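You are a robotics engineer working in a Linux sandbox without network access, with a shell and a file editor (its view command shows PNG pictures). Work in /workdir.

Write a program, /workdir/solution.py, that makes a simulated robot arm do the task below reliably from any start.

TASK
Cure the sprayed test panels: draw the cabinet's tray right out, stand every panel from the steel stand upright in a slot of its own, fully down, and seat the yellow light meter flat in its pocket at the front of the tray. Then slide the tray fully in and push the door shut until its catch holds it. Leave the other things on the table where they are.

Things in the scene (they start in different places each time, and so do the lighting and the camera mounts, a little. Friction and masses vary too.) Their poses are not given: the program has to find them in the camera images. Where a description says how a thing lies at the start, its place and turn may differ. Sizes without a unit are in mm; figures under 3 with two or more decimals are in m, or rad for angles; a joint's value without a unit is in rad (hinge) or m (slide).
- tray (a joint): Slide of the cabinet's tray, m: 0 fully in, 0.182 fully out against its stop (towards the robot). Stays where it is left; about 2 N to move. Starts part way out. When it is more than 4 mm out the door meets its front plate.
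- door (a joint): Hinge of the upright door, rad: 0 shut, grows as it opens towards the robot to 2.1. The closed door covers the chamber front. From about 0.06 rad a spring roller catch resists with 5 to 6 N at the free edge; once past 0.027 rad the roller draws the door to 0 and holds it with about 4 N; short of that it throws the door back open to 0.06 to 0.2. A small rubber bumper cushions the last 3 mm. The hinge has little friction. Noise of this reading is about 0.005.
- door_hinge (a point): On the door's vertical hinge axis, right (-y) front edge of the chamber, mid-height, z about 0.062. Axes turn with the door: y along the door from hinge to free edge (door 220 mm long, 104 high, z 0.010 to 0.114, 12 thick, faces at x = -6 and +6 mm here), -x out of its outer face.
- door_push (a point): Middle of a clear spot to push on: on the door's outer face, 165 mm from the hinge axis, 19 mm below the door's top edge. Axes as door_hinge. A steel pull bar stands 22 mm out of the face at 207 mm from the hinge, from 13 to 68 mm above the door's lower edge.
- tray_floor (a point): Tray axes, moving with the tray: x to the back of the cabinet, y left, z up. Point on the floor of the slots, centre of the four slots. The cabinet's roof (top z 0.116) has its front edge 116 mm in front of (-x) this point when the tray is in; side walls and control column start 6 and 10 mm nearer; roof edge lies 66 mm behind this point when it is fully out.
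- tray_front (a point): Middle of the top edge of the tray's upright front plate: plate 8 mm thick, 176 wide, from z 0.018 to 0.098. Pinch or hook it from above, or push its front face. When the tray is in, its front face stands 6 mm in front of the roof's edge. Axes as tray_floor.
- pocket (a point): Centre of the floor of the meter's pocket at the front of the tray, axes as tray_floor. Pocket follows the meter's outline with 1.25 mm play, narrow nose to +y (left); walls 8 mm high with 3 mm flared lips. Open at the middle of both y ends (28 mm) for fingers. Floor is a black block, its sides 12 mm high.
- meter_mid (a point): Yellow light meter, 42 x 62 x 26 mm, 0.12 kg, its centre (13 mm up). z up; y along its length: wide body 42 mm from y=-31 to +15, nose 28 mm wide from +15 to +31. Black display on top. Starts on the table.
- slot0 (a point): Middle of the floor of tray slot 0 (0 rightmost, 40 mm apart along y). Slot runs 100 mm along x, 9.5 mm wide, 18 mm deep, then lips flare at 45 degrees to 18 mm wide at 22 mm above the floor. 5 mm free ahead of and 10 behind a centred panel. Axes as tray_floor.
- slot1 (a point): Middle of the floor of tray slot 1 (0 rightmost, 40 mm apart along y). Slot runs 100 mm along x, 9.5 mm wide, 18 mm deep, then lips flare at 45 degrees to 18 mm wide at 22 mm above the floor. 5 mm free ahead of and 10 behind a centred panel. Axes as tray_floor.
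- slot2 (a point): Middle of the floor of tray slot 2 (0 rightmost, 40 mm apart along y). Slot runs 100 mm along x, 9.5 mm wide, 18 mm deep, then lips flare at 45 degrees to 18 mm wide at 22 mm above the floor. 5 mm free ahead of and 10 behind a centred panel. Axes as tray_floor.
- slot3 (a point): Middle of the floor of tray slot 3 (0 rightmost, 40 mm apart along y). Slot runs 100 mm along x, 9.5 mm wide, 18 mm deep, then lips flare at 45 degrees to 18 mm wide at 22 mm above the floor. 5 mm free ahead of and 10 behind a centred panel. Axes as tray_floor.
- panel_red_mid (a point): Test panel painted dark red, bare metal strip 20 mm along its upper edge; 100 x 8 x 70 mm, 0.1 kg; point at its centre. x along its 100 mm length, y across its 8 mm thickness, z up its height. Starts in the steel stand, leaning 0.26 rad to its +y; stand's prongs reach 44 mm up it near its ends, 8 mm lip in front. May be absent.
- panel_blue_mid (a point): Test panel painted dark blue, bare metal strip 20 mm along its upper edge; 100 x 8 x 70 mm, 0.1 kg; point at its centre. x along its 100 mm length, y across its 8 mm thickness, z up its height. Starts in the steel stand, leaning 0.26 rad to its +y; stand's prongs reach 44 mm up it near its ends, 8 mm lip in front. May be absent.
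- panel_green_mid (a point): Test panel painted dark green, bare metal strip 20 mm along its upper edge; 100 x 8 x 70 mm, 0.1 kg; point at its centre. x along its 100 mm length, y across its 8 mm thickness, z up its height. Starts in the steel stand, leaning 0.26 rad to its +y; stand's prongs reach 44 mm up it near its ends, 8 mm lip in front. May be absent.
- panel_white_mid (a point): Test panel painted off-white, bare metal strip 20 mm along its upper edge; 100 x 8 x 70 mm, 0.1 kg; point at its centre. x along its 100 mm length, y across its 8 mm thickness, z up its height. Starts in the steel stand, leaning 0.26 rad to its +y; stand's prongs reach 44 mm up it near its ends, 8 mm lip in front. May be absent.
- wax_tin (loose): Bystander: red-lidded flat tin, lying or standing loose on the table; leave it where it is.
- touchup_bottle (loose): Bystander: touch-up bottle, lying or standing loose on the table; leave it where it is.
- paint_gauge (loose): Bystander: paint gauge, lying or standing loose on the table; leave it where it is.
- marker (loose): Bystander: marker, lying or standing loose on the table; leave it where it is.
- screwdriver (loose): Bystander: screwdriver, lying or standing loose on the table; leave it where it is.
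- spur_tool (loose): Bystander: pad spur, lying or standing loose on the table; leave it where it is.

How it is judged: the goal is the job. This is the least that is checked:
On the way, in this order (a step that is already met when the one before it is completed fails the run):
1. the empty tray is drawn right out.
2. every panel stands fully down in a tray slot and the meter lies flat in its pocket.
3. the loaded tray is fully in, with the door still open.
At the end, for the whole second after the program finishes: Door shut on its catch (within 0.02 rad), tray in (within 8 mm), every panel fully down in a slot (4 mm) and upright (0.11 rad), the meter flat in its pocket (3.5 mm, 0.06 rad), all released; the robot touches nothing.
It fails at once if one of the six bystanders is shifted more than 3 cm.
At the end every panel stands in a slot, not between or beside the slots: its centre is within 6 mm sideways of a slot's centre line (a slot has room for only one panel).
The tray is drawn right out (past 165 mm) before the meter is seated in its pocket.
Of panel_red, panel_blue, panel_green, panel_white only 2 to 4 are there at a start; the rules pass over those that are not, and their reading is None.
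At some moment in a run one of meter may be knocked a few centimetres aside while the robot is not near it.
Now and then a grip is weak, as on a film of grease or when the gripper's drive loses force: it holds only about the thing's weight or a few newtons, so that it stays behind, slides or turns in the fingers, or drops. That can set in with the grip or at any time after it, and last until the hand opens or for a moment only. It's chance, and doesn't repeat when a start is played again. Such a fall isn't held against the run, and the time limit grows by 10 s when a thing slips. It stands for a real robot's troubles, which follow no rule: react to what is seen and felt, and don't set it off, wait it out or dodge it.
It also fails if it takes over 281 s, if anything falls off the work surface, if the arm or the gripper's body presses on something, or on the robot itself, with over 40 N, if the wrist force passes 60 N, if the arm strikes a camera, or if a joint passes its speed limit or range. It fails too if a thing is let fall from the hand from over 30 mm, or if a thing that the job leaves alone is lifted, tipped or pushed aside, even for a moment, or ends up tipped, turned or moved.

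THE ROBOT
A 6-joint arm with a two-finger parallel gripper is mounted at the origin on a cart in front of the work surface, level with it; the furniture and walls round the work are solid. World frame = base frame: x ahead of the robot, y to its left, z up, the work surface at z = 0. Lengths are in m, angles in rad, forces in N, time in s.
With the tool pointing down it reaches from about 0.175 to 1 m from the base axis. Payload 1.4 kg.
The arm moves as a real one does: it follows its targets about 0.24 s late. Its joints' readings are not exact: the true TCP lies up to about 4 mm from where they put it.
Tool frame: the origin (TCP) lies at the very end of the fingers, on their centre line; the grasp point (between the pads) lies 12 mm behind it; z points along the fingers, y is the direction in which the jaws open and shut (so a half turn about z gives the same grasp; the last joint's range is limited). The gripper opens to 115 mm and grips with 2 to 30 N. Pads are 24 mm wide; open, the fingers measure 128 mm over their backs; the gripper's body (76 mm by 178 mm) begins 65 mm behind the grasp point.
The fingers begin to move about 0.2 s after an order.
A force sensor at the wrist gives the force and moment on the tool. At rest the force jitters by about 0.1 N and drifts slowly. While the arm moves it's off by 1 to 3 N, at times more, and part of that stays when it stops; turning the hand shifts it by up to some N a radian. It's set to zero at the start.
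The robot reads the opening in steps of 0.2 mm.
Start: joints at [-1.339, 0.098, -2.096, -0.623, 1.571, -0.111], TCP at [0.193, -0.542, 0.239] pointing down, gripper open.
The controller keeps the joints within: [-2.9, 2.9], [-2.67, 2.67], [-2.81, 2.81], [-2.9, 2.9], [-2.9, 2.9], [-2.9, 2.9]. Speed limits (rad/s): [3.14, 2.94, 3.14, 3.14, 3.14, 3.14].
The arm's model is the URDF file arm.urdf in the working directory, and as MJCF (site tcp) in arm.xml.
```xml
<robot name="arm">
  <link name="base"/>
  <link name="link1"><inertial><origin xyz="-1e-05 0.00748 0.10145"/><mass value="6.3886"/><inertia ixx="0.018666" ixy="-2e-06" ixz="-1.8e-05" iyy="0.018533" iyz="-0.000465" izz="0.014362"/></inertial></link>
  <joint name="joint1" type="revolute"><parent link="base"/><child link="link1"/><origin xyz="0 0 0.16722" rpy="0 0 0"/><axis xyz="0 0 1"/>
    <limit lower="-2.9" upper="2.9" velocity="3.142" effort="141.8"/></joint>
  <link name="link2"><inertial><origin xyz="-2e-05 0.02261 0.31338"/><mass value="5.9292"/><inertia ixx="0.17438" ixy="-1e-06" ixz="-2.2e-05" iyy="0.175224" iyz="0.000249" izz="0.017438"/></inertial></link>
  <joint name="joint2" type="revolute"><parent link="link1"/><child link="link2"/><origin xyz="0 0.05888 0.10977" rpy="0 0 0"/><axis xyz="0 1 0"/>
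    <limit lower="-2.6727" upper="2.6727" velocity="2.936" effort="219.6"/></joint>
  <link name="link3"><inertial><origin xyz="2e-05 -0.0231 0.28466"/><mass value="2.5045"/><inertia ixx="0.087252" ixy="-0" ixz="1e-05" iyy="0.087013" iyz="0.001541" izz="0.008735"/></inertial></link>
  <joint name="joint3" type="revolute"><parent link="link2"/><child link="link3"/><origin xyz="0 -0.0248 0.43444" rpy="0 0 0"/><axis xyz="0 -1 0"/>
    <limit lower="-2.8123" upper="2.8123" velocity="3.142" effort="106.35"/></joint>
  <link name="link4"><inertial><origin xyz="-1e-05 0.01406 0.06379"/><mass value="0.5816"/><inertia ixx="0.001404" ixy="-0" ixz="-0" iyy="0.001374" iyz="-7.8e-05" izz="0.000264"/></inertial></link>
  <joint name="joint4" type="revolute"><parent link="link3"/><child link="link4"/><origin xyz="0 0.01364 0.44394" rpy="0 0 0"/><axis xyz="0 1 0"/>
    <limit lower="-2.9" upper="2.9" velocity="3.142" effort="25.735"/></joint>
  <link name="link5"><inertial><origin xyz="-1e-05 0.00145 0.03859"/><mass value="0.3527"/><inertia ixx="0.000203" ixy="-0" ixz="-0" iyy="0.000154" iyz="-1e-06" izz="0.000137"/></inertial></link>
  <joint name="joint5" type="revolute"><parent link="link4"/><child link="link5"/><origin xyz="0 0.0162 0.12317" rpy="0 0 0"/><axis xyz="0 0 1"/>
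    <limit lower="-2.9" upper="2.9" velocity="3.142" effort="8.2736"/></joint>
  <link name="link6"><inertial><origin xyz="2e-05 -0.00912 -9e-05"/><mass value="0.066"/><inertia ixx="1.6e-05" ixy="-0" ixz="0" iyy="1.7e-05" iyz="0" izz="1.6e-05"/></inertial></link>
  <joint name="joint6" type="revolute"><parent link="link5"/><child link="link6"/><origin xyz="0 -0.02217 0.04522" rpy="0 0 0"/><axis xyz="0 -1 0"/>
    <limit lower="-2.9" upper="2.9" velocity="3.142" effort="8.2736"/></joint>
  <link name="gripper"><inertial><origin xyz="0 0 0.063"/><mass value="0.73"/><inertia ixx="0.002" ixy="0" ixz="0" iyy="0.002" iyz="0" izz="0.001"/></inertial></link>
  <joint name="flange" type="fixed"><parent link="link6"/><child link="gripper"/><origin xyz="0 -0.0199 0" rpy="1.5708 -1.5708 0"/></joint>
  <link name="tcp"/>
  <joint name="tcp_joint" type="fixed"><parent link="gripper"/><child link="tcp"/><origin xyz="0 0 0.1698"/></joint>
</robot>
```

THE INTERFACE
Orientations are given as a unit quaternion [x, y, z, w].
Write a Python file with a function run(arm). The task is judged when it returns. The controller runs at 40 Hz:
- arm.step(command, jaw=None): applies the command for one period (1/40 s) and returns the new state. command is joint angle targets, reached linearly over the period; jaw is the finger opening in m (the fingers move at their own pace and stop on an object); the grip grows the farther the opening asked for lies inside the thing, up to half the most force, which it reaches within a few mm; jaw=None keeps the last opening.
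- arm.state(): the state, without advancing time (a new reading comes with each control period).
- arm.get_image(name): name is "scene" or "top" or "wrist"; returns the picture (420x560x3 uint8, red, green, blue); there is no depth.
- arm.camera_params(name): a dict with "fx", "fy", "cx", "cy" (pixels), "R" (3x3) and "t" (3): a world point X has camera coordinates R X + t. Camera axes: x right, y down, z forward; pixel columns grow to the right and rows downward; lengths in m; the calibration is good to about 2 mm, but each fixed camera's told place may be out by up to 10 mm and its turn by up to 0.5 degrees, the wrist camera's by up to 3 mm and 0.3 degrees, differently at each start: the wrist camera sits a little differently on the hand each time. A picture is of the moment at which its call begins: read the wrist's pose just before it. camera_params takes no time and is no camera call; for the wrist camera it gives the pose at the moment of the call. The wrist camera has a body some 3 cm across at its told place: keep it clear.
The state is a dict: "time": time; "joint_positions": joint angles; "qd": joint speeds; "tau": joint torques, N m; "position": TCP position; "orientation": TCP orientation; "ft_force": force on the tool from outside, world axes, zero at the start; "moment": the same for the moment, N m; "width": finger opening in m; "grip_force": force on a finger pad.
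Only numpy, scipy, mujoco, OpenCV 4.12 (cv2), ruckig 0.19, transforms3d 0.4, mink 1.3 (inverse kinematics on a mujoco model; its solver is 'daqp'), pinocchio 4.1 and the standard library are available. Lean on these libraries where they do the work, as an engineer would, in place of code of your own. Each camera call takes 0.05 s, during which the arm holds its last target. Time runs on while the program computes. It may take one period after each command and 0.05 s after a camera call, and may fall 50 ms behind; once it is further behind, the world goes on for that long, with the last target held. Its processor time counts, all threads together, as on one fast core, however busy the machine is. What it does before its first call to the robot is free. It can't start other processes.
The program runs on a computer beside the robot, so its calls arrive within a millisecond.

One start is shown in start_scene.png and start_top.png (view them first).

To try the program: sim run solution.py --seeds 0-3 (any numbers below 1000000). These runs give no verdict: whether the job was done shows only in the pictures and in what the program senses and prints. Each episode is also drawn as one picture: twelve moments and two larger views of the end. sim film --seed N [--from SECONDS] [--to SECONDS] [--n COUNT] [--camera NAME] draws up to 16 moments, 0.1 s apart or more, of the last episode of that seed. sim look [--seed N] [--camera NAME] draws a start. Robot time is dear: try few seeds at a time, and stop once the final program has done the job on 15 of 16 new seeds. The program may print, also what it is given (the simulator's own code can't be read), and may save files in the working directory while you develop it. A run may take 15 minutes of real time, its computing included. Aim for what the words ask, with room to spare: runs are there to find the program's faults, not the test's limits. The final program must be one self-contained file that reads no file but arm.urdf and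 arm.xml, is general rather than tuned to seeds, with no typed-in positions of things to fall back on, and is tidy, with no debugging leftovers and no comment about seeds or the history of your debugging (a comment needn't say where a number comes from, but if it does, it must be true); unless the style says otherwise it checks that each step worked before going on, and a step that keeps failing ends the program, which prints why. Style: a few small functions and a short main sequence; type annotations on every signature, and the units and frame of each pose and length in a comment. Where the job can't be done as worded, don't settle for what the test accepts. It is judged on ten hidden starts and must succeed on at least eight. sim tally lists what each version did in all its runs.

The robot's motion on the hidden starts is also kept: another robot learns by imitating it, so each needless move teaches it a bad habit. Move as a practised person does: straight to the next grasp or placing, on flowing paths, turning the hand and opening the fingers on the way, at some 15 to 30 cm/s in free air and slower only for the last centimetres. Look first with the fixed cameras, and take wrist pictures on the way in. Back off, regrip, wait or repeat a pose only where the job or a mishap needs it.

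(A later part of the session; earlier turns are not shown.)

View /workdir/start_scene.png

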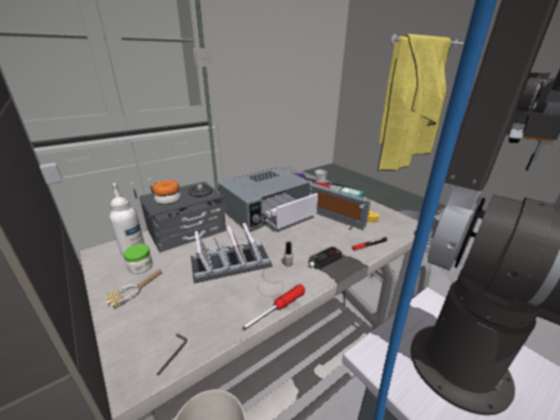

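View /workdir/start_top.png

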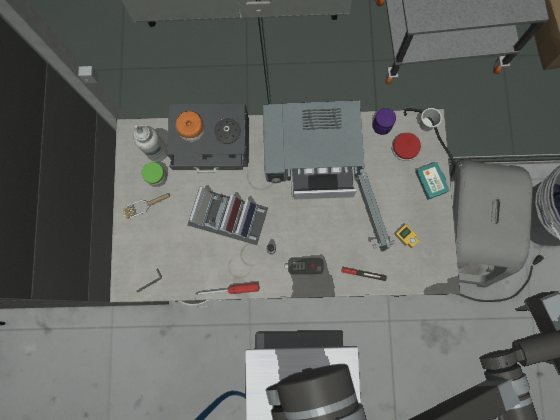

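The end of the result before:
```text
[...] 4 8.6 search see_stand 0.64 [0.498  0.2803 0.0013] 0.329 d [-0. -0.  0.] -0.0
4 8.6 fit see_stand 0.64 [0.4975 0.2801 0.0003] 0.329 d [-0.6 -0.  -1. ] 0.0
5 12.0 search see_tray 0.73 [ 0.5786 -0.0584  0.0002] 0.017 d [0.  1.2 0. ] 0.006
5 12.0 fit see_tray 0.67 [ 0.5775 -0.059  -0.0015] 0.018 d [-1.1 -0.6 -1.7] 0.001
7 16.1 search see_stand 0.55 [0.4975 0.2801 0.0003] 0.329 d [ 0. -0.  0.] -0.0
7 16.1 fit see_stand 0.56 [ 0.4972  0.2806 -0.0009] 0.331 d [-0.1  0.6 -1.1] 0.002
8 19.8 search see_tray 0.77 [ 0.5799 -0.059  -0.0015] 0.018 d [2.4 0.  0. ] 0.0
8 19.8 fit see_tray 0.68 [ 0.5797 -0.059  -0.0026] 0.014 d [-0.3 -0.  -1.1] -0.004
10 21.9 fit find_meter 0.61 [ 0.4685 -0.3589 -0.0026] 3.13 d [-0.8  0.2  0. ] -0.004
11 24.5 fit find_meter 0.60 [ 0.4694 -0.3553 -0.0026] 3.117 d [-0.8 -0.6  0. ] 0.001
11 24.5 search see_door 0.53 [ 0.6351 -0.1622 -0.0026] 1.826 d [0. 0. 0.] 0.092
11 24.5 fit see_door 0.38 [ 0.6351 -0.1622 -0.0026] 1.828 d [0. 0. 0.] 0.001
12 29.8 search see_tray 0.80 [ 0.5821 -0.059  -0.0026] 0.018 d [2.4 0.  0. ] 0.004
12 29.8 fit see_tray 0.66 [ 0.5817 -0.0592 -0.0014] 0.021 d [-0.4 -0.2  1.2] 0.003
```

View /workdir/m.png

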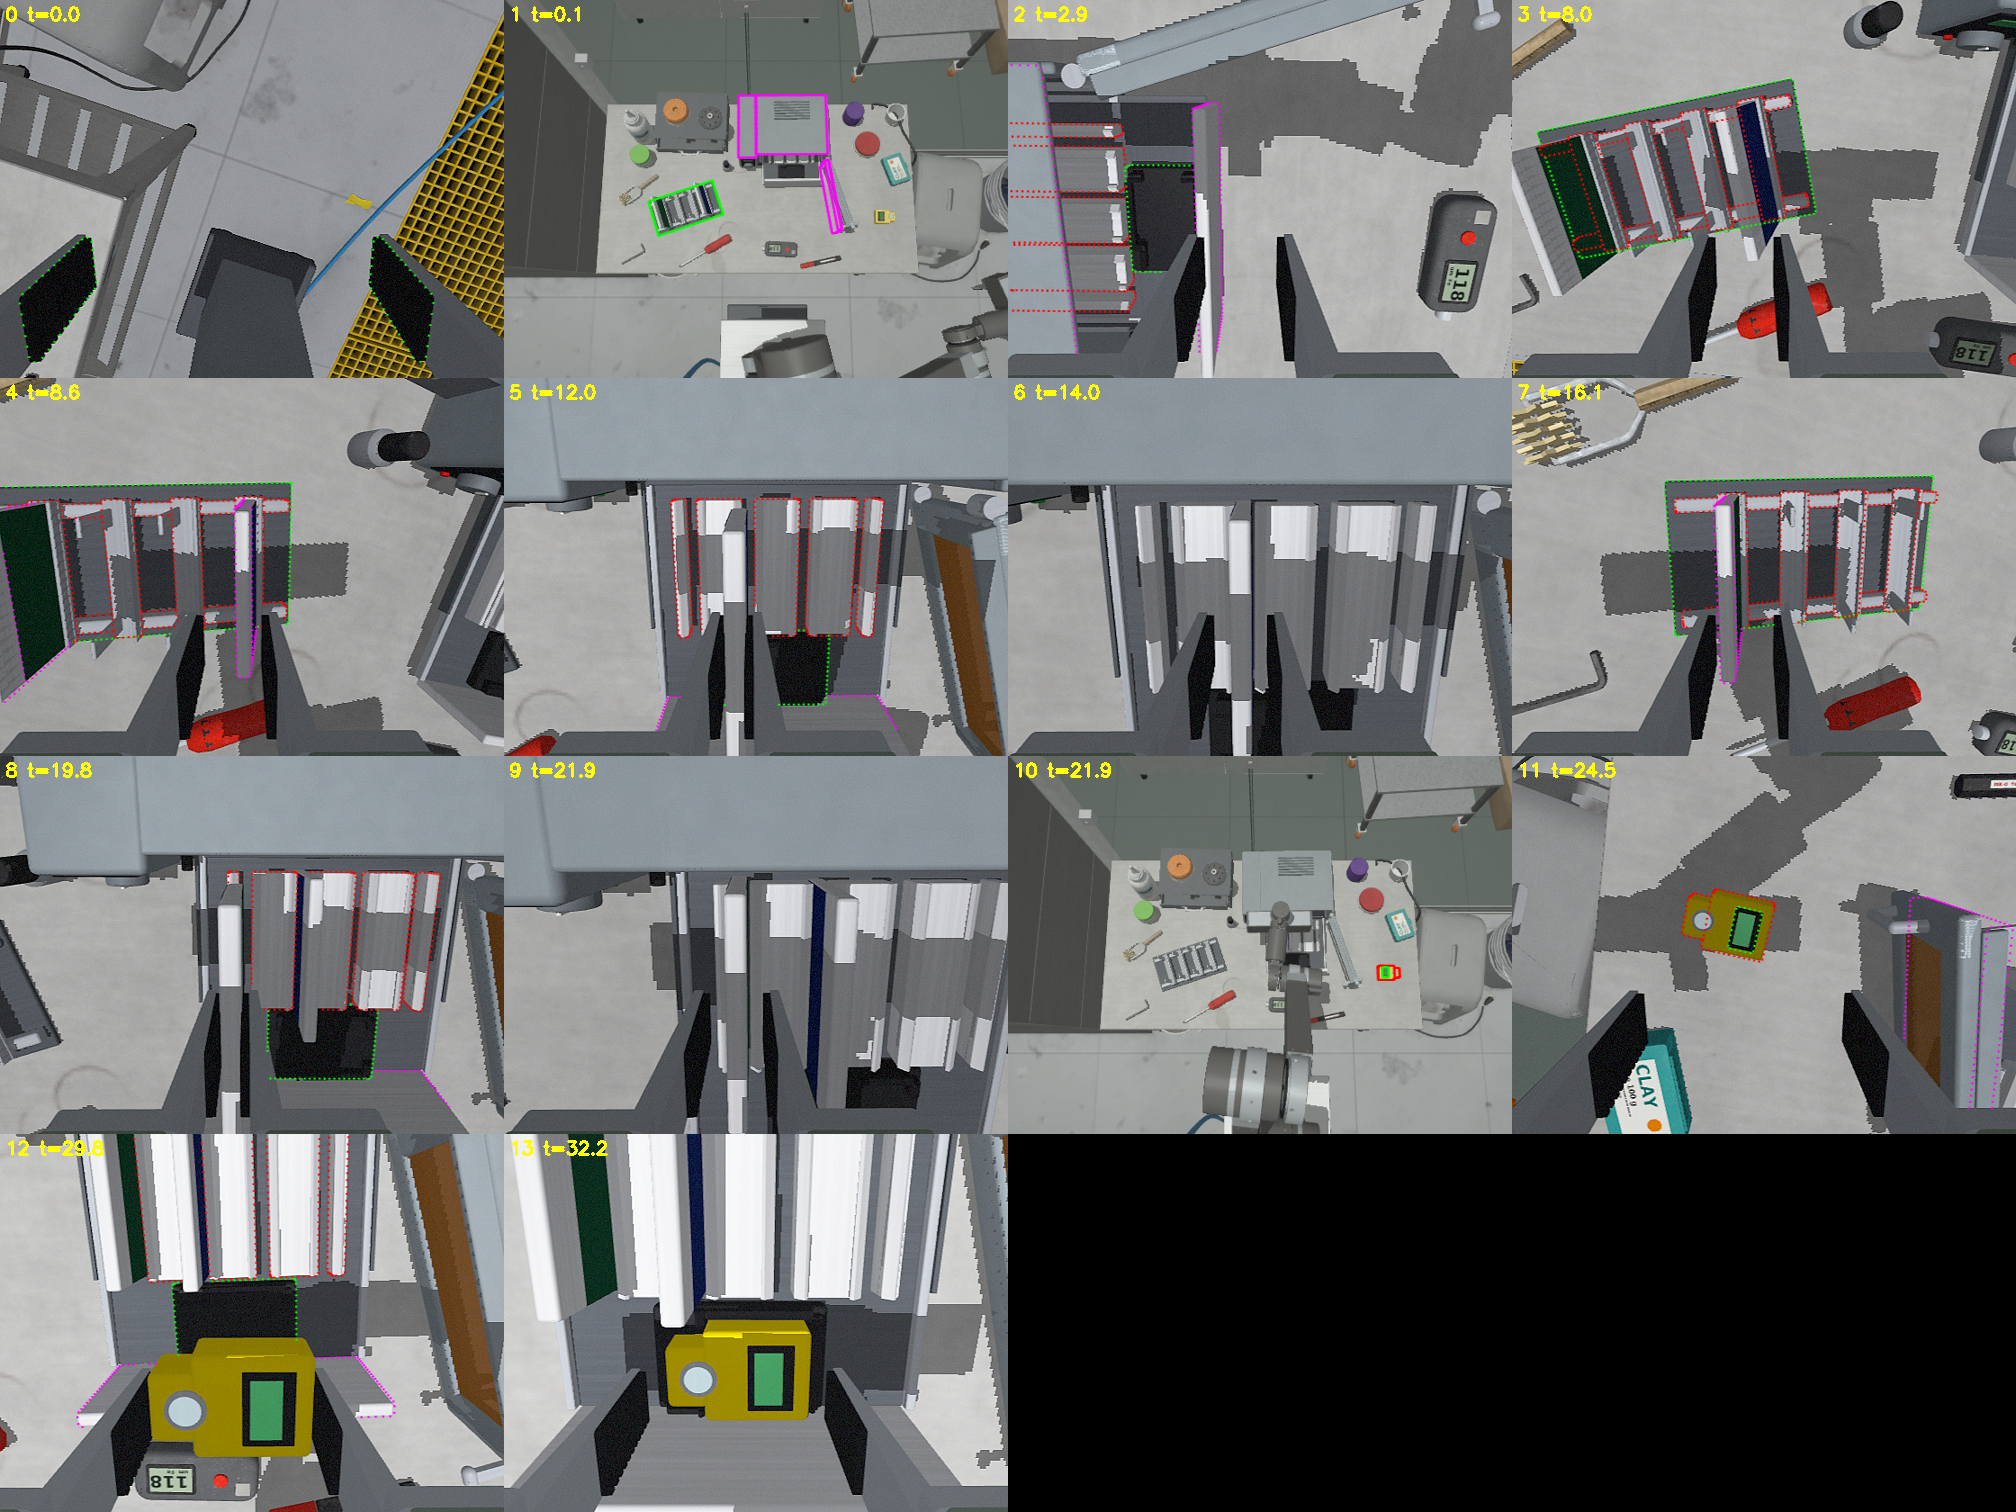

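```bash
cd /workdir; cat > lg.py <<'E'
import pickle,sys,numpy as np
np.set_printoptions(precision=1,suppress=True,linewidth=200)
import mujoco
m=mujoco.MjModel.from_xml_path('arm.xml');d=mujoco.MjData(m)
pics,log,fits=pickle.load(open(f'd/r{sys.argv[1]}.pkl','rb'))
st=int(sys.argv[4]) if len(sys.argv)>4 else 1
for n,q,j,s in log[::st]:
    if float(sys.argv[2])<=s['time']<=float(sys.argv[3]):
        d.qpos[:]=q;mujoco.mj_kinematics(m,d)
        print('%.3f'%s['time'],n[1:3],d.site_xpos[0]*1e3,s['position']*1e3,s['ft_force'],'%.1f %.1f %.1f'%(j*1e3,s['width']*1e3,s['grip_force']))
E
python lg.py 0 12.4 14; echo; python lg.py 0 35.9 37; echo; python lg.py 0 9 10.6 2
```

```text
12.408 ['move', 'place_panel'] [579.2 -39.  101.9] [580.7 -38.9 119.1] [-1.1  0.2 -0.9] 0.0 7.9 15.0
12.433 ['move', 'place_panel'] [579.2 -39.  101.1] [580.6 -38.9 117.1] [-0.8  0.1 -0.5] 0.0 7.9 15.0
12.458 ['move', 'place_panel'] [579.2 -39.  100.2] [580.3 -38.9 115. ] [-1.2  0.2 -0.4] 0.0 7.9 15.0
12.483 ['move', 'place_panel'] [579.2 -39.   99.2] [580.1 -38.9 112.9] [-0.8  0.4 -0.5] 0.0 7.9 15.0
12.508 ['move', 'place_panel'] [579.2 -39.   98. ] [579.8 -38.9 110.9] [-0.8  0.7 -1.2] 0.0 7.9 15.0
12.533 ['move', 'place_panel'] [579.2 -39.   96.6] [579.5 -38.8 108.9] [-0.8  0.9 -0.7] 0.0 7.9 15.0
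12.558 ['move', 'place_panel'] [579.2 -39.   95.2] [579.3 -38.8 107.2] [-0.7  0.6 -1. ] 0.0 7.9 15.0
12.583 ['move', 'place_panel'] [579.2 -39.   93.8] [579.2 -38.8 105.6] [-0.6  0.2 -1.1] 0.0 7.9 15.0
12.608 ['move', 'place_panel'] [579.2 -39.   92.3] [579.1 -38.8 104.2] [-0.9  0.4 -0.8] 0.0 7.9 15.0
12.633 ['move', 'place_panel'] [579.2 -39.   90.9] [579.1 -38.9 102.9] [-1.2  0.1 -0.5] 0.0 7.9 15.0
12.658 ['move', 'place_panel'] [579.2 -39.   89.5] [579.2 -38.9 101.6] [-0.6 -0.4 -0.6] 0.0 7.9 15.0
12.683 ['move', 'place_panel'] [579.2 -39.   88.1] [579.3 -38.9 100.4] [-0.9 -0.5 -0.9] 0.0 7.9 15.0
12.708 ['move', 'place_panel'] [579.2 -39.   86.7] [579.4 -38.9  99.2] [-0.8 -0.5 -0.5] 0.0 7.9 15.0
12.733 ['move', 'place_panel'] [579.2 -39.   85.3] [579.4 -39.   98. ] [-0.9 -0.4 -0.5] 0.0 7.9 15.0
12.758 ['move', 'place_panel'] [579.2 -39.   83.9] [579.5 -39.   96.7] [-0.9 -0.  -0.4] 0.0 7.9 15.0
12.783 ['move', 'place_panel'] [579.2 -39.   82.5] [579.5 -39.   95.4] [-0.9  0.1 -0.5] 0.0 7.9 15.0
12.808 ['move', 'place_panel'] [579.2 -39.   81.1] [579.6 -39.   94.1] [-0.7  0.2 -0.7] 0.0 7.9 15.0
12.833 ['move', 'place_panel'] [579.2 -39.   79.8] [579.6 -39.   92.7] [-1.  -0.2 -0.3] 0.0 7.9 15.0
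12.858 ['move', 'place_panel'] [579.2 -39.   78.8] [579.5 -39.   91.3] [-1.  -0.5 -0.8] 0.0 7.9 15.0
12.883 ['move', 'place_panel'] [579.2 -39.   78.1] [579.5 -39.   89.9] [-1.  -0.2 -0.5] 0.0 7.9 15.0
12.908 ['feel', 'place_panel'] [579.2 -39.   77.7] [579.5 -39.   88.4] [-0.7 -0.6 -0.9] 0.0 7.9 15.0
12.933 ['feel', 'place_panel'] [579.2 -39.   77.4] [579.4 -39.   87. ] [-0.6 -0.7 -0.7] 0.0 7.9 15.0
12.958 ['feel', 'place_panel'] [579.2 -39.   77.1] [579.3 -39.   85.6] [-0.5 -0.8 -0.2] 0.0 7.9 15.0
12.983 ['feel', 'place_panel'] [579.2 -39.   76.8] [579.3 -39.   84.3] [-0.6 -1.  -0.4] 0.0 7.9 15.0
13.008 ['feel', 'place_panel'] [579.2 -39.   76.3] [579.2 -39.   83.1] [-0.4 -1.1 -0.6] 0.0 7.9 15.0
13.033 ['feel', 'place_panel'] [579.2 -39.   75.9] [579.1 -39.   82. ] [-0.6 -0.9 -0.4] 0.0 7.9 15.0
13.058 ['feel', 'place_panel'] [579.2 -39.   75.4] [579.1 -39.   81. ] [-0.5 -0.7 -0.4] 0.0 7.9 15.0
13.083 ['feel', 'place_panel'] [579.2 -39.   74.9] [579.  -39.1  80.2] [-0.2 -0.6 -0.3] 0.0 7.9 15.0
13.108 ['feel', 'place_panel'] [579.2 -39.   74.4] [579.  -39.1  79.5] [-0.6 -0.4 -0.6] 0.0 7.9 15.0
13.133 ['feel', 'place_panel'] [579.2 -39.   74. ] [579.1 -39.1  78.9] [-0.8 -0.7 -0.3] 0.0 7.9 15.0
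13.158 ['feel', 'place_panel'] [579.2 -39.   73.5] [579.1 -39.1  78.3] [-0.5 -0.6 -0.4] 0.0 7.9 15.0
13.183 ['feel', 'place_panel'] [579.2 -39.   73. ] [579.2 -39.1  77.8] [-0.8 -0.4 -0.4] 0.0 7.9 15.0
13.208 ['feel', 'place_panel'] [579.2 -39.   72.5] [579.2 -39.1  77.4] [-0.6 -0.7 -0.5] 0.0 7.9 15.0
13.233 ['feel', 'place_panel'] [579.2 -39.   72.1] [579.3 -39.1  76.9] [-0.6 -0.5 -0.7] 0.0 7.9 15.0
13.258 ['feel', 'place_panel'] [579.2 -39.   71.6] [579.3 -39.1  76.4] [-0.8 -0.4 -0.7] 0.0 7.9 15.0
13.283 ['feel', 'place_panel'] [579.2 -39.   71.1] [579.3 -39.1  76. ] [-0.8 -0.7 -1. ] 0.0 7.9 15.0
13.308 ['feel', 'place_panel'] [579.2 -39.   70.7] [579.3 -39.1  75.5] [-0.7 -0.6 -0.8] 0.0 7.9 15.0
13.333 ['feel', 'place_panel'] [579.2 -39.   70.2] [579.3 -39.1  75. ] [-0.9 -0.5 -0.6] 0.0 7.9 15.0
13.358 ['feel', 'place_panel'] [579.2 -39.   69.7] [579.3 -39.1  74.5] [-0.7 -0.5 -0.6] 0.0 7.9 15.0
13.383 ['feel', 'place_panel'] [579.2 -39.   69.3] [579.3 -39.1  74. ] [-0.7 -0.4 -0.8] 0.0 7.9 15.0
13.408 ['feel', 'place_panel'] [579.2 -39.   68.9] [579.7 -39.1  73.9] [-2.9 -0.   5.9] 0.0 7.9 15.0
13.433 ['release', 'place_panel'] [579.3 -39.   70.5] [580.2 -39.2  73.8] [-2.7  0.7 10.4] 22.0 7.9 15.0
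13.458 ['release', 'place_panel'] [579.5 -39.1  72.2] [580.6 -39.2  73.8] [-3.  1. 12.] 22.0 7.9 15.0
13.483 ['release', 'place_panel'] [579.7 -39.1  73.9] [581.  -39.2  73.8] [-3.1  1.2 13.3] 22.0 7.9 15.0
13.508 ['release', 'place_panel'] [579.7 -39.1  73.9] [581.2 -39.2  73.8] [-2.8  1.4 13.5] 22.0 7.9 15.0
13.533 ['release', 'place_panel'] [579.7 -39.1  73.9] [581.3 -39.2  73.8] [-2.7  1.5 12.1] 22.0 7.9 15.0
13.558 ['release', 'place_panel'] [579.7 -39.1  73.9] [581.4 -39.2  73.8] [-3.1  1.3 11. ] 22.0 7.9 15.0
13.583 ['release', 'place_panel'] [579.7 -39.1  73.9] [581.4 -39.2  73.8] [-2.6  1.3 10.9] 22.0 7.9 15.0
13.608 ['release', 'place_panel'] [579.7 -39.1  73.9] [581.3 -39.2  73.8] [-1.4  1.2  9.6] 22.0 7.9 15.0
13.633 ['release', 'place_panel'] [579.7 -39.1  73.9] [580.9 -39.2  73.4] [-1.3 -0.4 -0.5] 22.0 9.0 0.0
13.658 ['move', 'place_panel'] [579.7 -39.1  73.9] [580.3 -39.1  73. ] [-0.9 -0.3 -0.2] 22.0 11.3 0.0
13.683 ['move', 'place_panel'] [579.7 -39.1  74. ] [579.9 -39.1  72.7] [-0.5 -0.1  0.1] 22.0 14.3 0.0
13.708 ['move', 'place_panel'] [579.7 -39.1  74.2] [579.6 -39.   72.5] [-1.1 -0.3 -0.4] 22.0 17.4 0.0
13.733 ['move', 'place_panel'] [579.7 -39.1  74.7] [579.5 -39.   72.4] [-0.5 -0.1  0.1] 22.0 19.2 0.0
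13.758 ['move', 'place_panel'] [579.7 -39.1  75.6] [579.5 -39.   72.4] [-0.6 -0.2 -0.2] 22.0 20.3 0.0
13.783 ['move', 'place_panel'] [579.7 -39.1  76.9] [579.4 -39.   72.5] [-0.6 -0.2  0.1] 22.0 21.0 0.0
13.808 ['move', 'place_panel'] [579.6 -39.1  78.8] [579.4 -39.   72.7] [-0.8 -0.3 -0. ] 22.0 21.4 0.0
13.833 ['move', 'place_panel'] [579.6 -39.1  81.3] [579.3 -39.   72.9] [-0.9 -0.4 -0.1] 22.0 21.6 0.0
13.858 ['move', 'place_panel'] [579.6 -39.1  84.4] [579.3 -39.   73.2] [-0.9 -0.1 -0.1] 22.0 21.8 0.0
13.883 ['move', 'place_panel'] [579.6 -39.1  88.3] [579.2 -39.   73.6] [-1.  -0.2 -0.3] 22.0 22.0 0.0
13.908 ['move', 'place_panel'] [579.6 -39.1  92.7] [579.  -39.   74.2] [-0.9 -0.3 -0.1] 22.0 22.0 0.0
13.933 ['move', 'place_panel'] [579.5 -39.1  97.8] [578.9 -39.   75.1] [-1.2 -0.4 -0.4] 22.0 22.0 0.0
13.958 ['move', 'place_panel'] [579.5 -39.1 103.2] [578.7 -38.9  76.3] [-1.7 -0.3  0.1] 22.0 22.0 0.0
13.983 ['move', 'place_panel'] [579.4 -39.1 109. ] [578.5 -38.9  77.9] [-1.1 -0.1  0.4] 22.0 22.0 0.0


9.033 ['move', 'take_panel'] [513.3 228.3  89.9] [512.7 233.9 110.4] [-0.9 -0.9  1.1] 24.0 24.0 0.0
9.083 ['move', 'take_panel'] [513.7 227.2  85.3] [513.  233.  106.5] [-1.5 -0.8  0.6] 24.0 24.0 0.0
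9.133 ['move', 'take_panel'] [514.  226.   80.6] [513.2 231.8 102.1] [-0.6 -0.6  0.5] 24.0 24.0 0.0
9.183 ['move', 'take_panel'] [514.3 225.   76.5] [513.4 230.6  97.4] [-0.7 -0.7  0.2] 24.0 24.0 0.0
9.233 ['move', 'take_panel'] [514.5 224.3  73.8] [513.5 229.3  92.5] [-1.  -0.2 -0.3] 24.0 24.0 0.0
9.283 ['move', 'take_panel'] [514.5 224.   72.6] [513.6 228.   87.7] [-0.6 -0.6 -0.1] 24.0 24.0 0.0
9.333 ['move', 'take_panel'] [514.6 224.   72.4] [513.7 226.8  83.3] [-0.3 -0.5 -0.6] 24.0 24.0 0.0
9.383 ['arrive', 'take_panel'] [514.6 224.   72.4] [513.7 225.8  79.6] [-0.8 -0.6 -0.2] 24.0 24.0 0.0
9.433 ['grip', 'take_panel'] [514.6 224.   72.4] [513.7 225.1  76.9] [-1.  -0.3 -0. ] 0.0 24.0 0.0
9.483 ['grip', 'take_panel'] [514.6 224.   72.4] [513.8 224.7  75.2] [-0.8 -0.6 -0.2] 0.0 24.0 0.0
9.533 ['grip', 'take_panel'] [514.6 224.   72.4] [514.1 224.4  74.3] [-0.5 -0.5 -0.5] 0.0 24.0 0.0
9.583 ['grip', 'take_panel'] [514.6 224.   72.4] [514.4 224.4  74. ] [-0.7 -0.5 -0.1] 0.0 24.0 0.0
9.633 ['grip', 'take_panel'] [514.6 224.   72.4] [514.6 224.3  73.9] [-0.6 -0.5 -0. ] 0.0 20.5 0.0
9.683 ['grip', 'take_panel'] [514.6 224.   72.4] [514.8 224.3  73.9] [-0.7 -0.7  0. ] 0.0 14.1 0.0
9.733 ['grip', 'take_panel'] [514.6 224.   72.4] [515.1 223.8  74. ] [-1.  -3.3  1.7] 0.0 7.9 15.0
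9.783 ['move', 'take_panel'] [514.6 224.   72.5] [515.2 223.9  73.9] [-5.3 -2.7  7.3] 0.0 7.9 15.0
9.833 ['move', 'take_panel'] [514.5 224.1  72.8] [515.2 223.9  73.9] [-5.3 -2.8  7.8] 0.0 7.9 15.0
9.883 ['move', 'take_panel'] [514.4 224.5  74.4] [515.2 223.9  73.9] [-4.8 -2.7  7.2] 0.0 7.9 15.0
9.933 ['move', 'take_panel'] [514.1 225.3  77.9] [515.2 223.9  73.9] [-4.9 -2.6  7.2] 0.0 7.9 15.0
9.983 ['move', 'take_panel'] [513.6 226.8  83.6] [515.1 223.9  74. ] [-0.6 -2.   2. ] 0.0 7.9 15.0
10.033 ['move', 'take_panel'] [512.9 228.7  91.3] [514.6 223.7  74.1] [ 0.8 -1.6 -1.4] 0.0 7.9 15.0
10.083 ['move', 'take_panel'] [512.2 230.9 100.1] [513.6 223.7  75.2] [ 0.5 -1.9 -1.7] 0.0 7.9 15.0
10.133 ['move', 'take_panel'] [511.4 233.2 109.3] [512.6 224.1  78. ] [ 0.6 -2.5 -2.9] 0.0 7.9 15.0
10.183 ['move', 'take_panel'] [510.6 235.6 118.6] [511.9 225.3  82.9] [-0.3 -2.4 -2.1] 0.0 7.9 15.0
10.233 ['move', 'take_panel'] [509.8 237.9 127.8] [511.6 227.2  89.7] [-1.2 -1.7 -1.5] 0.0 7.9 15.0
10.283 ['move', 'place_panel'] [509.  240.1 137. ] [511.4 229.4  97.5] [-0.8 -2.5 -1.8] 0.0 7.9 15.0
10.333 ['move', 'place_panel'] [508.4 241.7 146.2] [511.1 231.7 106. ] [ 0.1 -1.9 -2. ] 0.0 7.9 15.0
10.383 ['move', 'place_panel'] [508.2 241.7 155.1] [510.7 234.  114.7] [-0.5 -1.2 -1.8] 0.0 7.9 15.0
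10.433 ['move', 'place_panel'] [508.7 239.2 162.8] [510.2 236.3 123.6] [-0.4  0.  -1. ] 0.0 7.9 15.0
10.483 ['move', 'place_panel'] [510.1 233.5 168.7] [509.9 237.9 132.5] [-0.4 -0.2 -0.7] 0.0 7.9 15.0
10.533 ['move', 'place_panel'] [512.2 224.8 172.3] [509.8 238.6 141.3] [-0.3 -0.6 -0.4] 0.0 7.9 15.0
10.583 ['move', 'place_panel'] [515.1 213.7 174. ] [510.  238.1 149.6] [-1.1  0.2 -0.1] 0.0 7.9 15.0
```

```bash
cd /workdir; python lg.py 0 32.2 36 2; python lg.py 1 42.2 44 
```

```text
32.233 ['move', 'push_tray'] [498.7 -60.9 114.6] [498.1 -60.6  80.8] [-0.9 -0.2 -0.6] 2.0 73.9 0.0
32.283 ['move', 'push_tray'] [498.3 -60.9 120.2] [498.9 -60.8  90.2] [-0.5 -0.1 -0.4] 2.0 73.9 0.0
32.333 ['move', 'push_tray'] [497.  -61.  123.3] [499.4 -60.9  98.6] [-0.7 -0.7 -0.5] 2.0 73.9 0.0
32.383 ['move', 'push_tray'] [493.7 -61.  124.7] [499.5 -61.  105.5] [-0.1 -0.4  0.5] 2.0 73.9 0.0
32.433 ['move', 'push_tray'] [488.  -61.1 125. ] [499.2 -60.9 111.4] [-0.9 -0.8  0.5] 2.0 72.8 0.0
32.483 ['move', 'push_tray'] [479.7 -61.3 125. ] [498.4 -60.9 116.2] [-0.2  0.5  1.4] 2.0 67.5 0.0
32.533 ['move', 'push_tray'] [469.4 -61.5 125. ] [496.5 -61.1 119.9] [0.1 0.1 0.5] 2.0 60.6 0.0
32.583 ['move', 'push_tray'] [458.7 -61.8 125. ] [492.6 -61.3 122. ] [0.1 0.  0.6] 2.0 52.9 0.0
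32.633 ['move', 'push_tray'] [449.2 -61.9 125. ] [486.5 -61.4 123. ] [ 0.5 -0.6  0.6] 2.0 45.0 0.0
32.683 ['move', 'push_tray'] [442.1 -62.1 125. ] [478.8 -61.4 123.4] [-0.3  0.4  0.5] 2.0 37.1 0.0
32.733 ['move', 'push_tray'] [437.7 -62.2 124.9] [470.4 -61.4 123.6] [-0.1  0.2  0.3] 2.0 29.3 0.0
32.783 ['move', 'push_tray'] [435.5 -62.2 124. ] [461.9 -61.4 123.7] [-0.7 -0.2  0.9] 2.0 21.2 0.0
32.833 ['move', 'push_tray'] [434.8 -62.2 121.4] [454.4 -61.4 124. ] [-1.  -0.4  0.2] 2.0 13.4 0.0
32.883 ['move', 'push_tray'] [434.7 -62.3 116.6] [448.6 -61.5 124.2] [-0.6 -0.6 -0. ] 2.0 6.4 0.0
32.933 ['move', 'push_tray'] [434.7 -62.3 109.4] [444.6 -61.8 124.1] [-1.1 -0.7  0.2] 2.0 3.5 0.0
32.983 ['move', 'push_tray'] [434.7 -62.3 100.8] [442.2 -62.1 123. ] [-0.9 -0.1  0.5] 2.0 2.6 0.0
33.033 ['move', 'push_tray'] [434.7 -62.3  92.2] [441.  -62.4 120.7] [-0.9 -0.   0.6] 2.0 2.2 0.0
33.083 ['move', 'push_tray'] [434.7 -62.2  85. ] [440.1 -62.7 116.5] [-0.6  0.3  1.1] 2.0 2.0 0.0
33.133 ['move', 'push_tray'] [435.3 -62.2  80.2] [439.2 -62.7 110.6] [ 0.1  0.2 -0.2] 2.0 2.0 0.0
33.183 ['move', 'push_tray'] [437.1 -62.2  77.6] [438.2 -62.7 103.6] [0.5 0.2 1.1] 2.0 2.0 0.0
33.233 ['move', 'push_tray'] [439.8 -62.1  76.7] [437.1 -62.5  96.5] [-0.   0.  -0.1] 2.0 2.0 0.0
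33.283 ['move', 'push_tray'] [442.7 -62.1  76.6] [436.5 -62.3  90.1] [-0.   1.3 -0.3] 2.0 2.0 0.0
33.333 ['move', 'push_tray'] [445.6 -62.   76.6] [436.4 -62.3  85. ] [-0.5 -0.2 -0.1] 2.0 2.0 0.0
33.383 ['move', 'push_tray'] [448.3 -62.   76.6] [437.  -62.3  81.3] [-1.4 -0.1 -0.1] 2.0 2.0 0.0
33.433 ['move', 'push_tray'] [450.2 -61.9  76.6] [438.8 -62.3  79.3] [-1.  -0.2  0.3] 2.0 2.0 0.0
33.483 ['move', 'push_tray'] [451.9 -61.9  76.6] [441.5 -62.4  78.5] [-0.7  0.6 -0. ] 2.0 2.0 0.0
33.533 ['move', 'push_tray'] [455.  -61.8  76.6] [444.5 -62.5  78.4] [-1.  -0.3  0.4] 2.0 2.0 0.0
33.583 ['move', 'push_tray'] [460.4 -61.7  76.6] [447.3 -62.6  78.5] [-0.7 -0.3  0. ] 2.0 2.0 0.0
33.633 ['move', 'push_tray'] [467.6 -61.6  76.6] [449.9 -62.5  78.5] [-8.8  1.4  5.8] 2.0 2.0 5.5
33.683 ['move', 'push_tray'] [475.8 -61.4  76.6] [452.7 -62.4  78.3] [-2.7 -1.2  2.1] 2.0 2.0 1.1
33.733 ['move', 'push_tray'] [484.2 -61.2  76.6] [456.6 -62.2  78.1] [-3.9 -0.8  1.8] 2.0 2.0 1.3
33.783 ['move', 'push_tray'] [492.6 -61.1  76.6] [461.6 -62.   77.9] [-3.4 -1.3  2.6] 2.0 2.0 1.4
33.833 ['move', 'push_tray'] [501.  -60.9  76.6] [468.  -61.9  77.8] [-2.9 -0.5  2.3] 2.0 2.0 1.4
33.883 ['move', 'push_tray'] [509.4 -60.7  76.6] [475.3 -61.8  77.7] [-2.9 -0.8  2.4] 2.0 2.0 1.3
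33.933 ['move', 'push_tray'] [517.8 -60.5  76.6] [482.9 -61.7  77.7] [-2.8 -0.5  2.3] 2.0 2.0 1.3
33.983 ['move', 'push_tray'] [526.2 -60.4  76.6] [490.7 -61.6  77.6] [-3.4 -0.5  2.7] 2.0 2.0 1.3
34.033 ['move', 'push_tray'] [534.6 -60.2  76.6] [498.6 -61.4  77.5] [-3.3 -1.   2.9] 2.0 2.0 1.3
34.083 ['move', 'push_tray'] [543.  -60.   76.6] [506.6 -61.3  77.5] [-3.3 -1.   2.8] 2.0 2.0 1.3
34.133 ['move', 'push_tray'] [551.3 -59.8  76.6] [514.8 -61.1  77.4] [-3.6 -1.3  1.9] 2.0 2.0 1.3
34.183 ['move', 'push_tray'] [559.7 -59.7  76.6] [523.  -61.   77.4] [-3.7 -1.3  1.3] 2.0 2.0 1.3
34.233 ['move', 'push_tray'] [568.1 -59.5  76.6] [531.3 -60.8  77.4] [-3.2 -1.6  1.7] 2.0 2.0 1.3
34.283 ['move', 'push_tray'] [576.5 -59.3  76.6] [539.6 -60.7  77.4] [-3.5 -1.2  1.6] 2.0 2.0 1.3
34.333 ['move', 'push_tray'] [584.9 -59.1  76.6] [547.9 -60.5  77.4] [-3.1 -1.   0.9] 2.0 2.0 1.2
34.383 ['move', 'push_tray'] [593.3 -59.   76.6] [556.3 -60.3  77.3] [-4.1 -1.6  1.9] 2.0 2.0 1.2
34.433 ['move', 'push_tray'] [601.6 -58.8  76.6] [564.6 -60.1  77.3] [-3.9 -1.2  1.4] 2.0 2.0 1.3
34.483 ['move', 'push_tray'] [609.5 -58.6  76.6] [573.  -60.   77.3] [-3.1 -1.3  1.3] 2.0 2.0 1.3
34.533 ['move', 'push_tray'] [615.9 -58.5  76.6] [581.3 -59.8  77.3] [-3.9 -0.7  1.4] 2.0 2.0 1.2
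34.583 ['move', 'push_tray'] [620.1 -58.4  76.6] [589.6 -59.6  77.3] [-3.2 -2.   0.8] 2.0 2.0 1.2
34.633 ['move', 'push_tray'] [622.1 -58.4  76.6] [597.4 -59.5  77.3] [-3.  -1.1  0.9] 2.0 2.0 1.0
34.683 ['feel', 'push_tray'] [622.7 -58.4  76.6] [604.5 -59.4  77.3] [-2.3 -1.3  1.1] 2.0 2.0 0.9
34.733 ['feel', 'push_tray'] [623.2 -58.3  76.6] [610.3 -59.2  77.3] [-1.5 -1.1  1.2] 2.0 2.0 0.8
34.783 ['feel', 'push_tray'] [623.9 -58.3  76.6] [614.5 -59.1  77.1] [-1.4 -0.3  1.2] 2.0 2.0 0.8
34.833 ['feel', 'push_tray'] [624.6 -58.3  76.6] [617.2 -58.8  76.9] [-1.9 -0.2  1.4] 2.0 2.0 0.8
34.883 ['feel', 'push_tray'] [625.4 -58.3  76.6] [618.9 -58.6  76.6] [-2.5 -0.2  1.3] 2.0 2.0 0.9
34.933 ['feel', 'push_tray'] [626.1 -58.3  76.6] [620.2 -58.5  76.5] [-2.6 -0.9  0.8] 2.0 2.0 1.0
34.983 ['feel', 'push_tray'] [626.8 -58.3  76.6] [621.3 -58.4  76.5] [-2.8 -1.5  0.3] 2.0 2.0 1.0
35.033 ['feel', 'push_tray'] [627.5 -58.3  76.6] [622.4 -58.4  76.5] [-2.6 -1.1 -0.3] 2.0 2.0 1.0
35.083 ['feel', 'push_tray'] [628.3 -58.2  76.6] [623.4 -58.4  76.5] [-2.4 -1.6 -0.3] 2.0 2.0 1.0
35.133 ['feel', 'push_tray'] [629.  -58.2  76.6] [624.5 -58.4  76.5] [-2.4 -1.5 -0.3] 2.0 2.0 1.0
35.183 ['feel', 'push_tray'] [629.7 -58.2  76.6] [625.5 -58.4  76.5] [-2.9 -1.2 -0.2] 2.0 2.0 1.0
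35.233 ['move', 'push_tray'] [628.6 -58.3  76.5] [625.7 -58.4  76.3] [-23.7   0.4  18.1] 2.0 2.0 11.6
35.283 ['move', 'push_tray'] [625.  -58.4  76.4] [625.7 -58.4  76.1] [-24.8  -0.1  18. ] 2.0 2.0 12.0
42.217 ['feel', 'push_tray'] [643.1 -86.9  76.8] [624.9 -88.4  77.6] [-1.7 -0.4  2. ] 2.0 2.0 0.9
42.242 ['feel', 'push_tray'] [643.3 -86.9  76.8] [628.  -88.2  77.5] [-1.1 -0.4  1.8] 2.0 2.0 0.8
42.267 ['feel', 'push_tray'] [643.6 -86.9  76.8] [630.7 -88.1  77.5] [-0.3 -0.2  1.7] 2.0 2.0 0.7
42.292 ['feel', 'push_tray'] [643.9 -86.9  76.8] [633.  -88.   77.4] [-0.5 -0.8  2. ] 2.0 2.0 0.7
42.317 ['feel', 'push_tray'] [644.3 -86.9  76.8] [634.9 -87.8  77.3] [ 0.  -0.   1.9] 2.0 2.0 0.7
42.342 ['feel', 'push_tray'] [644.6 -86.9  76.8] [636.4 -87.7  77.2] [-0.5  0.   1.4] 2.0 2.0 0.8
42.367 ['feel', 'push_tray'] [645.  -86.9  76.8] [637.5 -87.5  77. ] [-1.1 -0.1  1.5] 2.0 2.0 0.8
42.392 ['feel', 'push_tray'] [645.4 -86.8  76.8] [638.5 -87.4  76.8] [-1.6 -0.2  1.4] 2.0 2.0 0.9
42.417 ['feel', 'push_tray'] [645.7 -86.8  76.8] [639.2 -87.3  76.7] [-1.8 -0.1  1.3] 2.0 2.0 0.9
42.442 ['feel', 'push_tray'] [646.1 -86.8  76.8] [639.9 -87.2  76.6] [-1.9 -0.4  1.5] 2.0 2.0 1.0
42.467 ['feel', 'push_tray'] [646.4 -86.8  76.8] [640.5 -87.1  76.6] [-1.7 -0.5  1.2] 2.0 2.0 1.0
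42.492 ['feel', 'push_tray'] [646.8 -86.8  76.8] [641.  -87.   76.5] [-1.7 -0.9  1. ] 2.0 2.0 1.0
42.517 ['feel', 'push_tray'] [647.2 -86.8  76.8] [641.6 -87.   76.6] [-1.4 -0.7  0.5] 2.0 2.0 1.0
42.542 ['feel', 'push_tray'] [647.5 -86.8  76.8] [642.1 -87.   76.6] [-1.8 -0.2  0.6] 2.0 2.0 1.0
42.567 ['feel', 'push_tray'] [647.9 -86.7  76.8] [642.7 -87.   76.6] [-2.  -0.   0.3] 2.0 2.0 1.0
42.592 ['feel', 'push_tray'] [648.3 -86.7  76.8] [643.2 -86.9  76.6] [-2.  -0.2  0.2] 2.0 2.0 1.0
42.617 ['feel', 'push_tray'] [648.6 -86.7  76.8] [643.7 -86.9  76.6] [-2.  -0.3 -0.1] 2.0 2.0 1.0
42.642 ['feel', 'push_tray'] [649.  -86.7  76.8] [644.2 -86.9  76.6] [-2.  -0.5 -0.2] 2.0 2.0 1.0
42.667 ['feel', 'push_tray'] [649.4 -86.7  76.8] [644.4 -86.9  76.5] [-16.9   1.3  12.2] 2.0 2.0 8.2
42.692 ['move', 'push_tray'] [647.7 -86.8  76.7] [644.5 -87.   76.3] [-24.7   2.   19.6] 2.0 2.0 12.4
```

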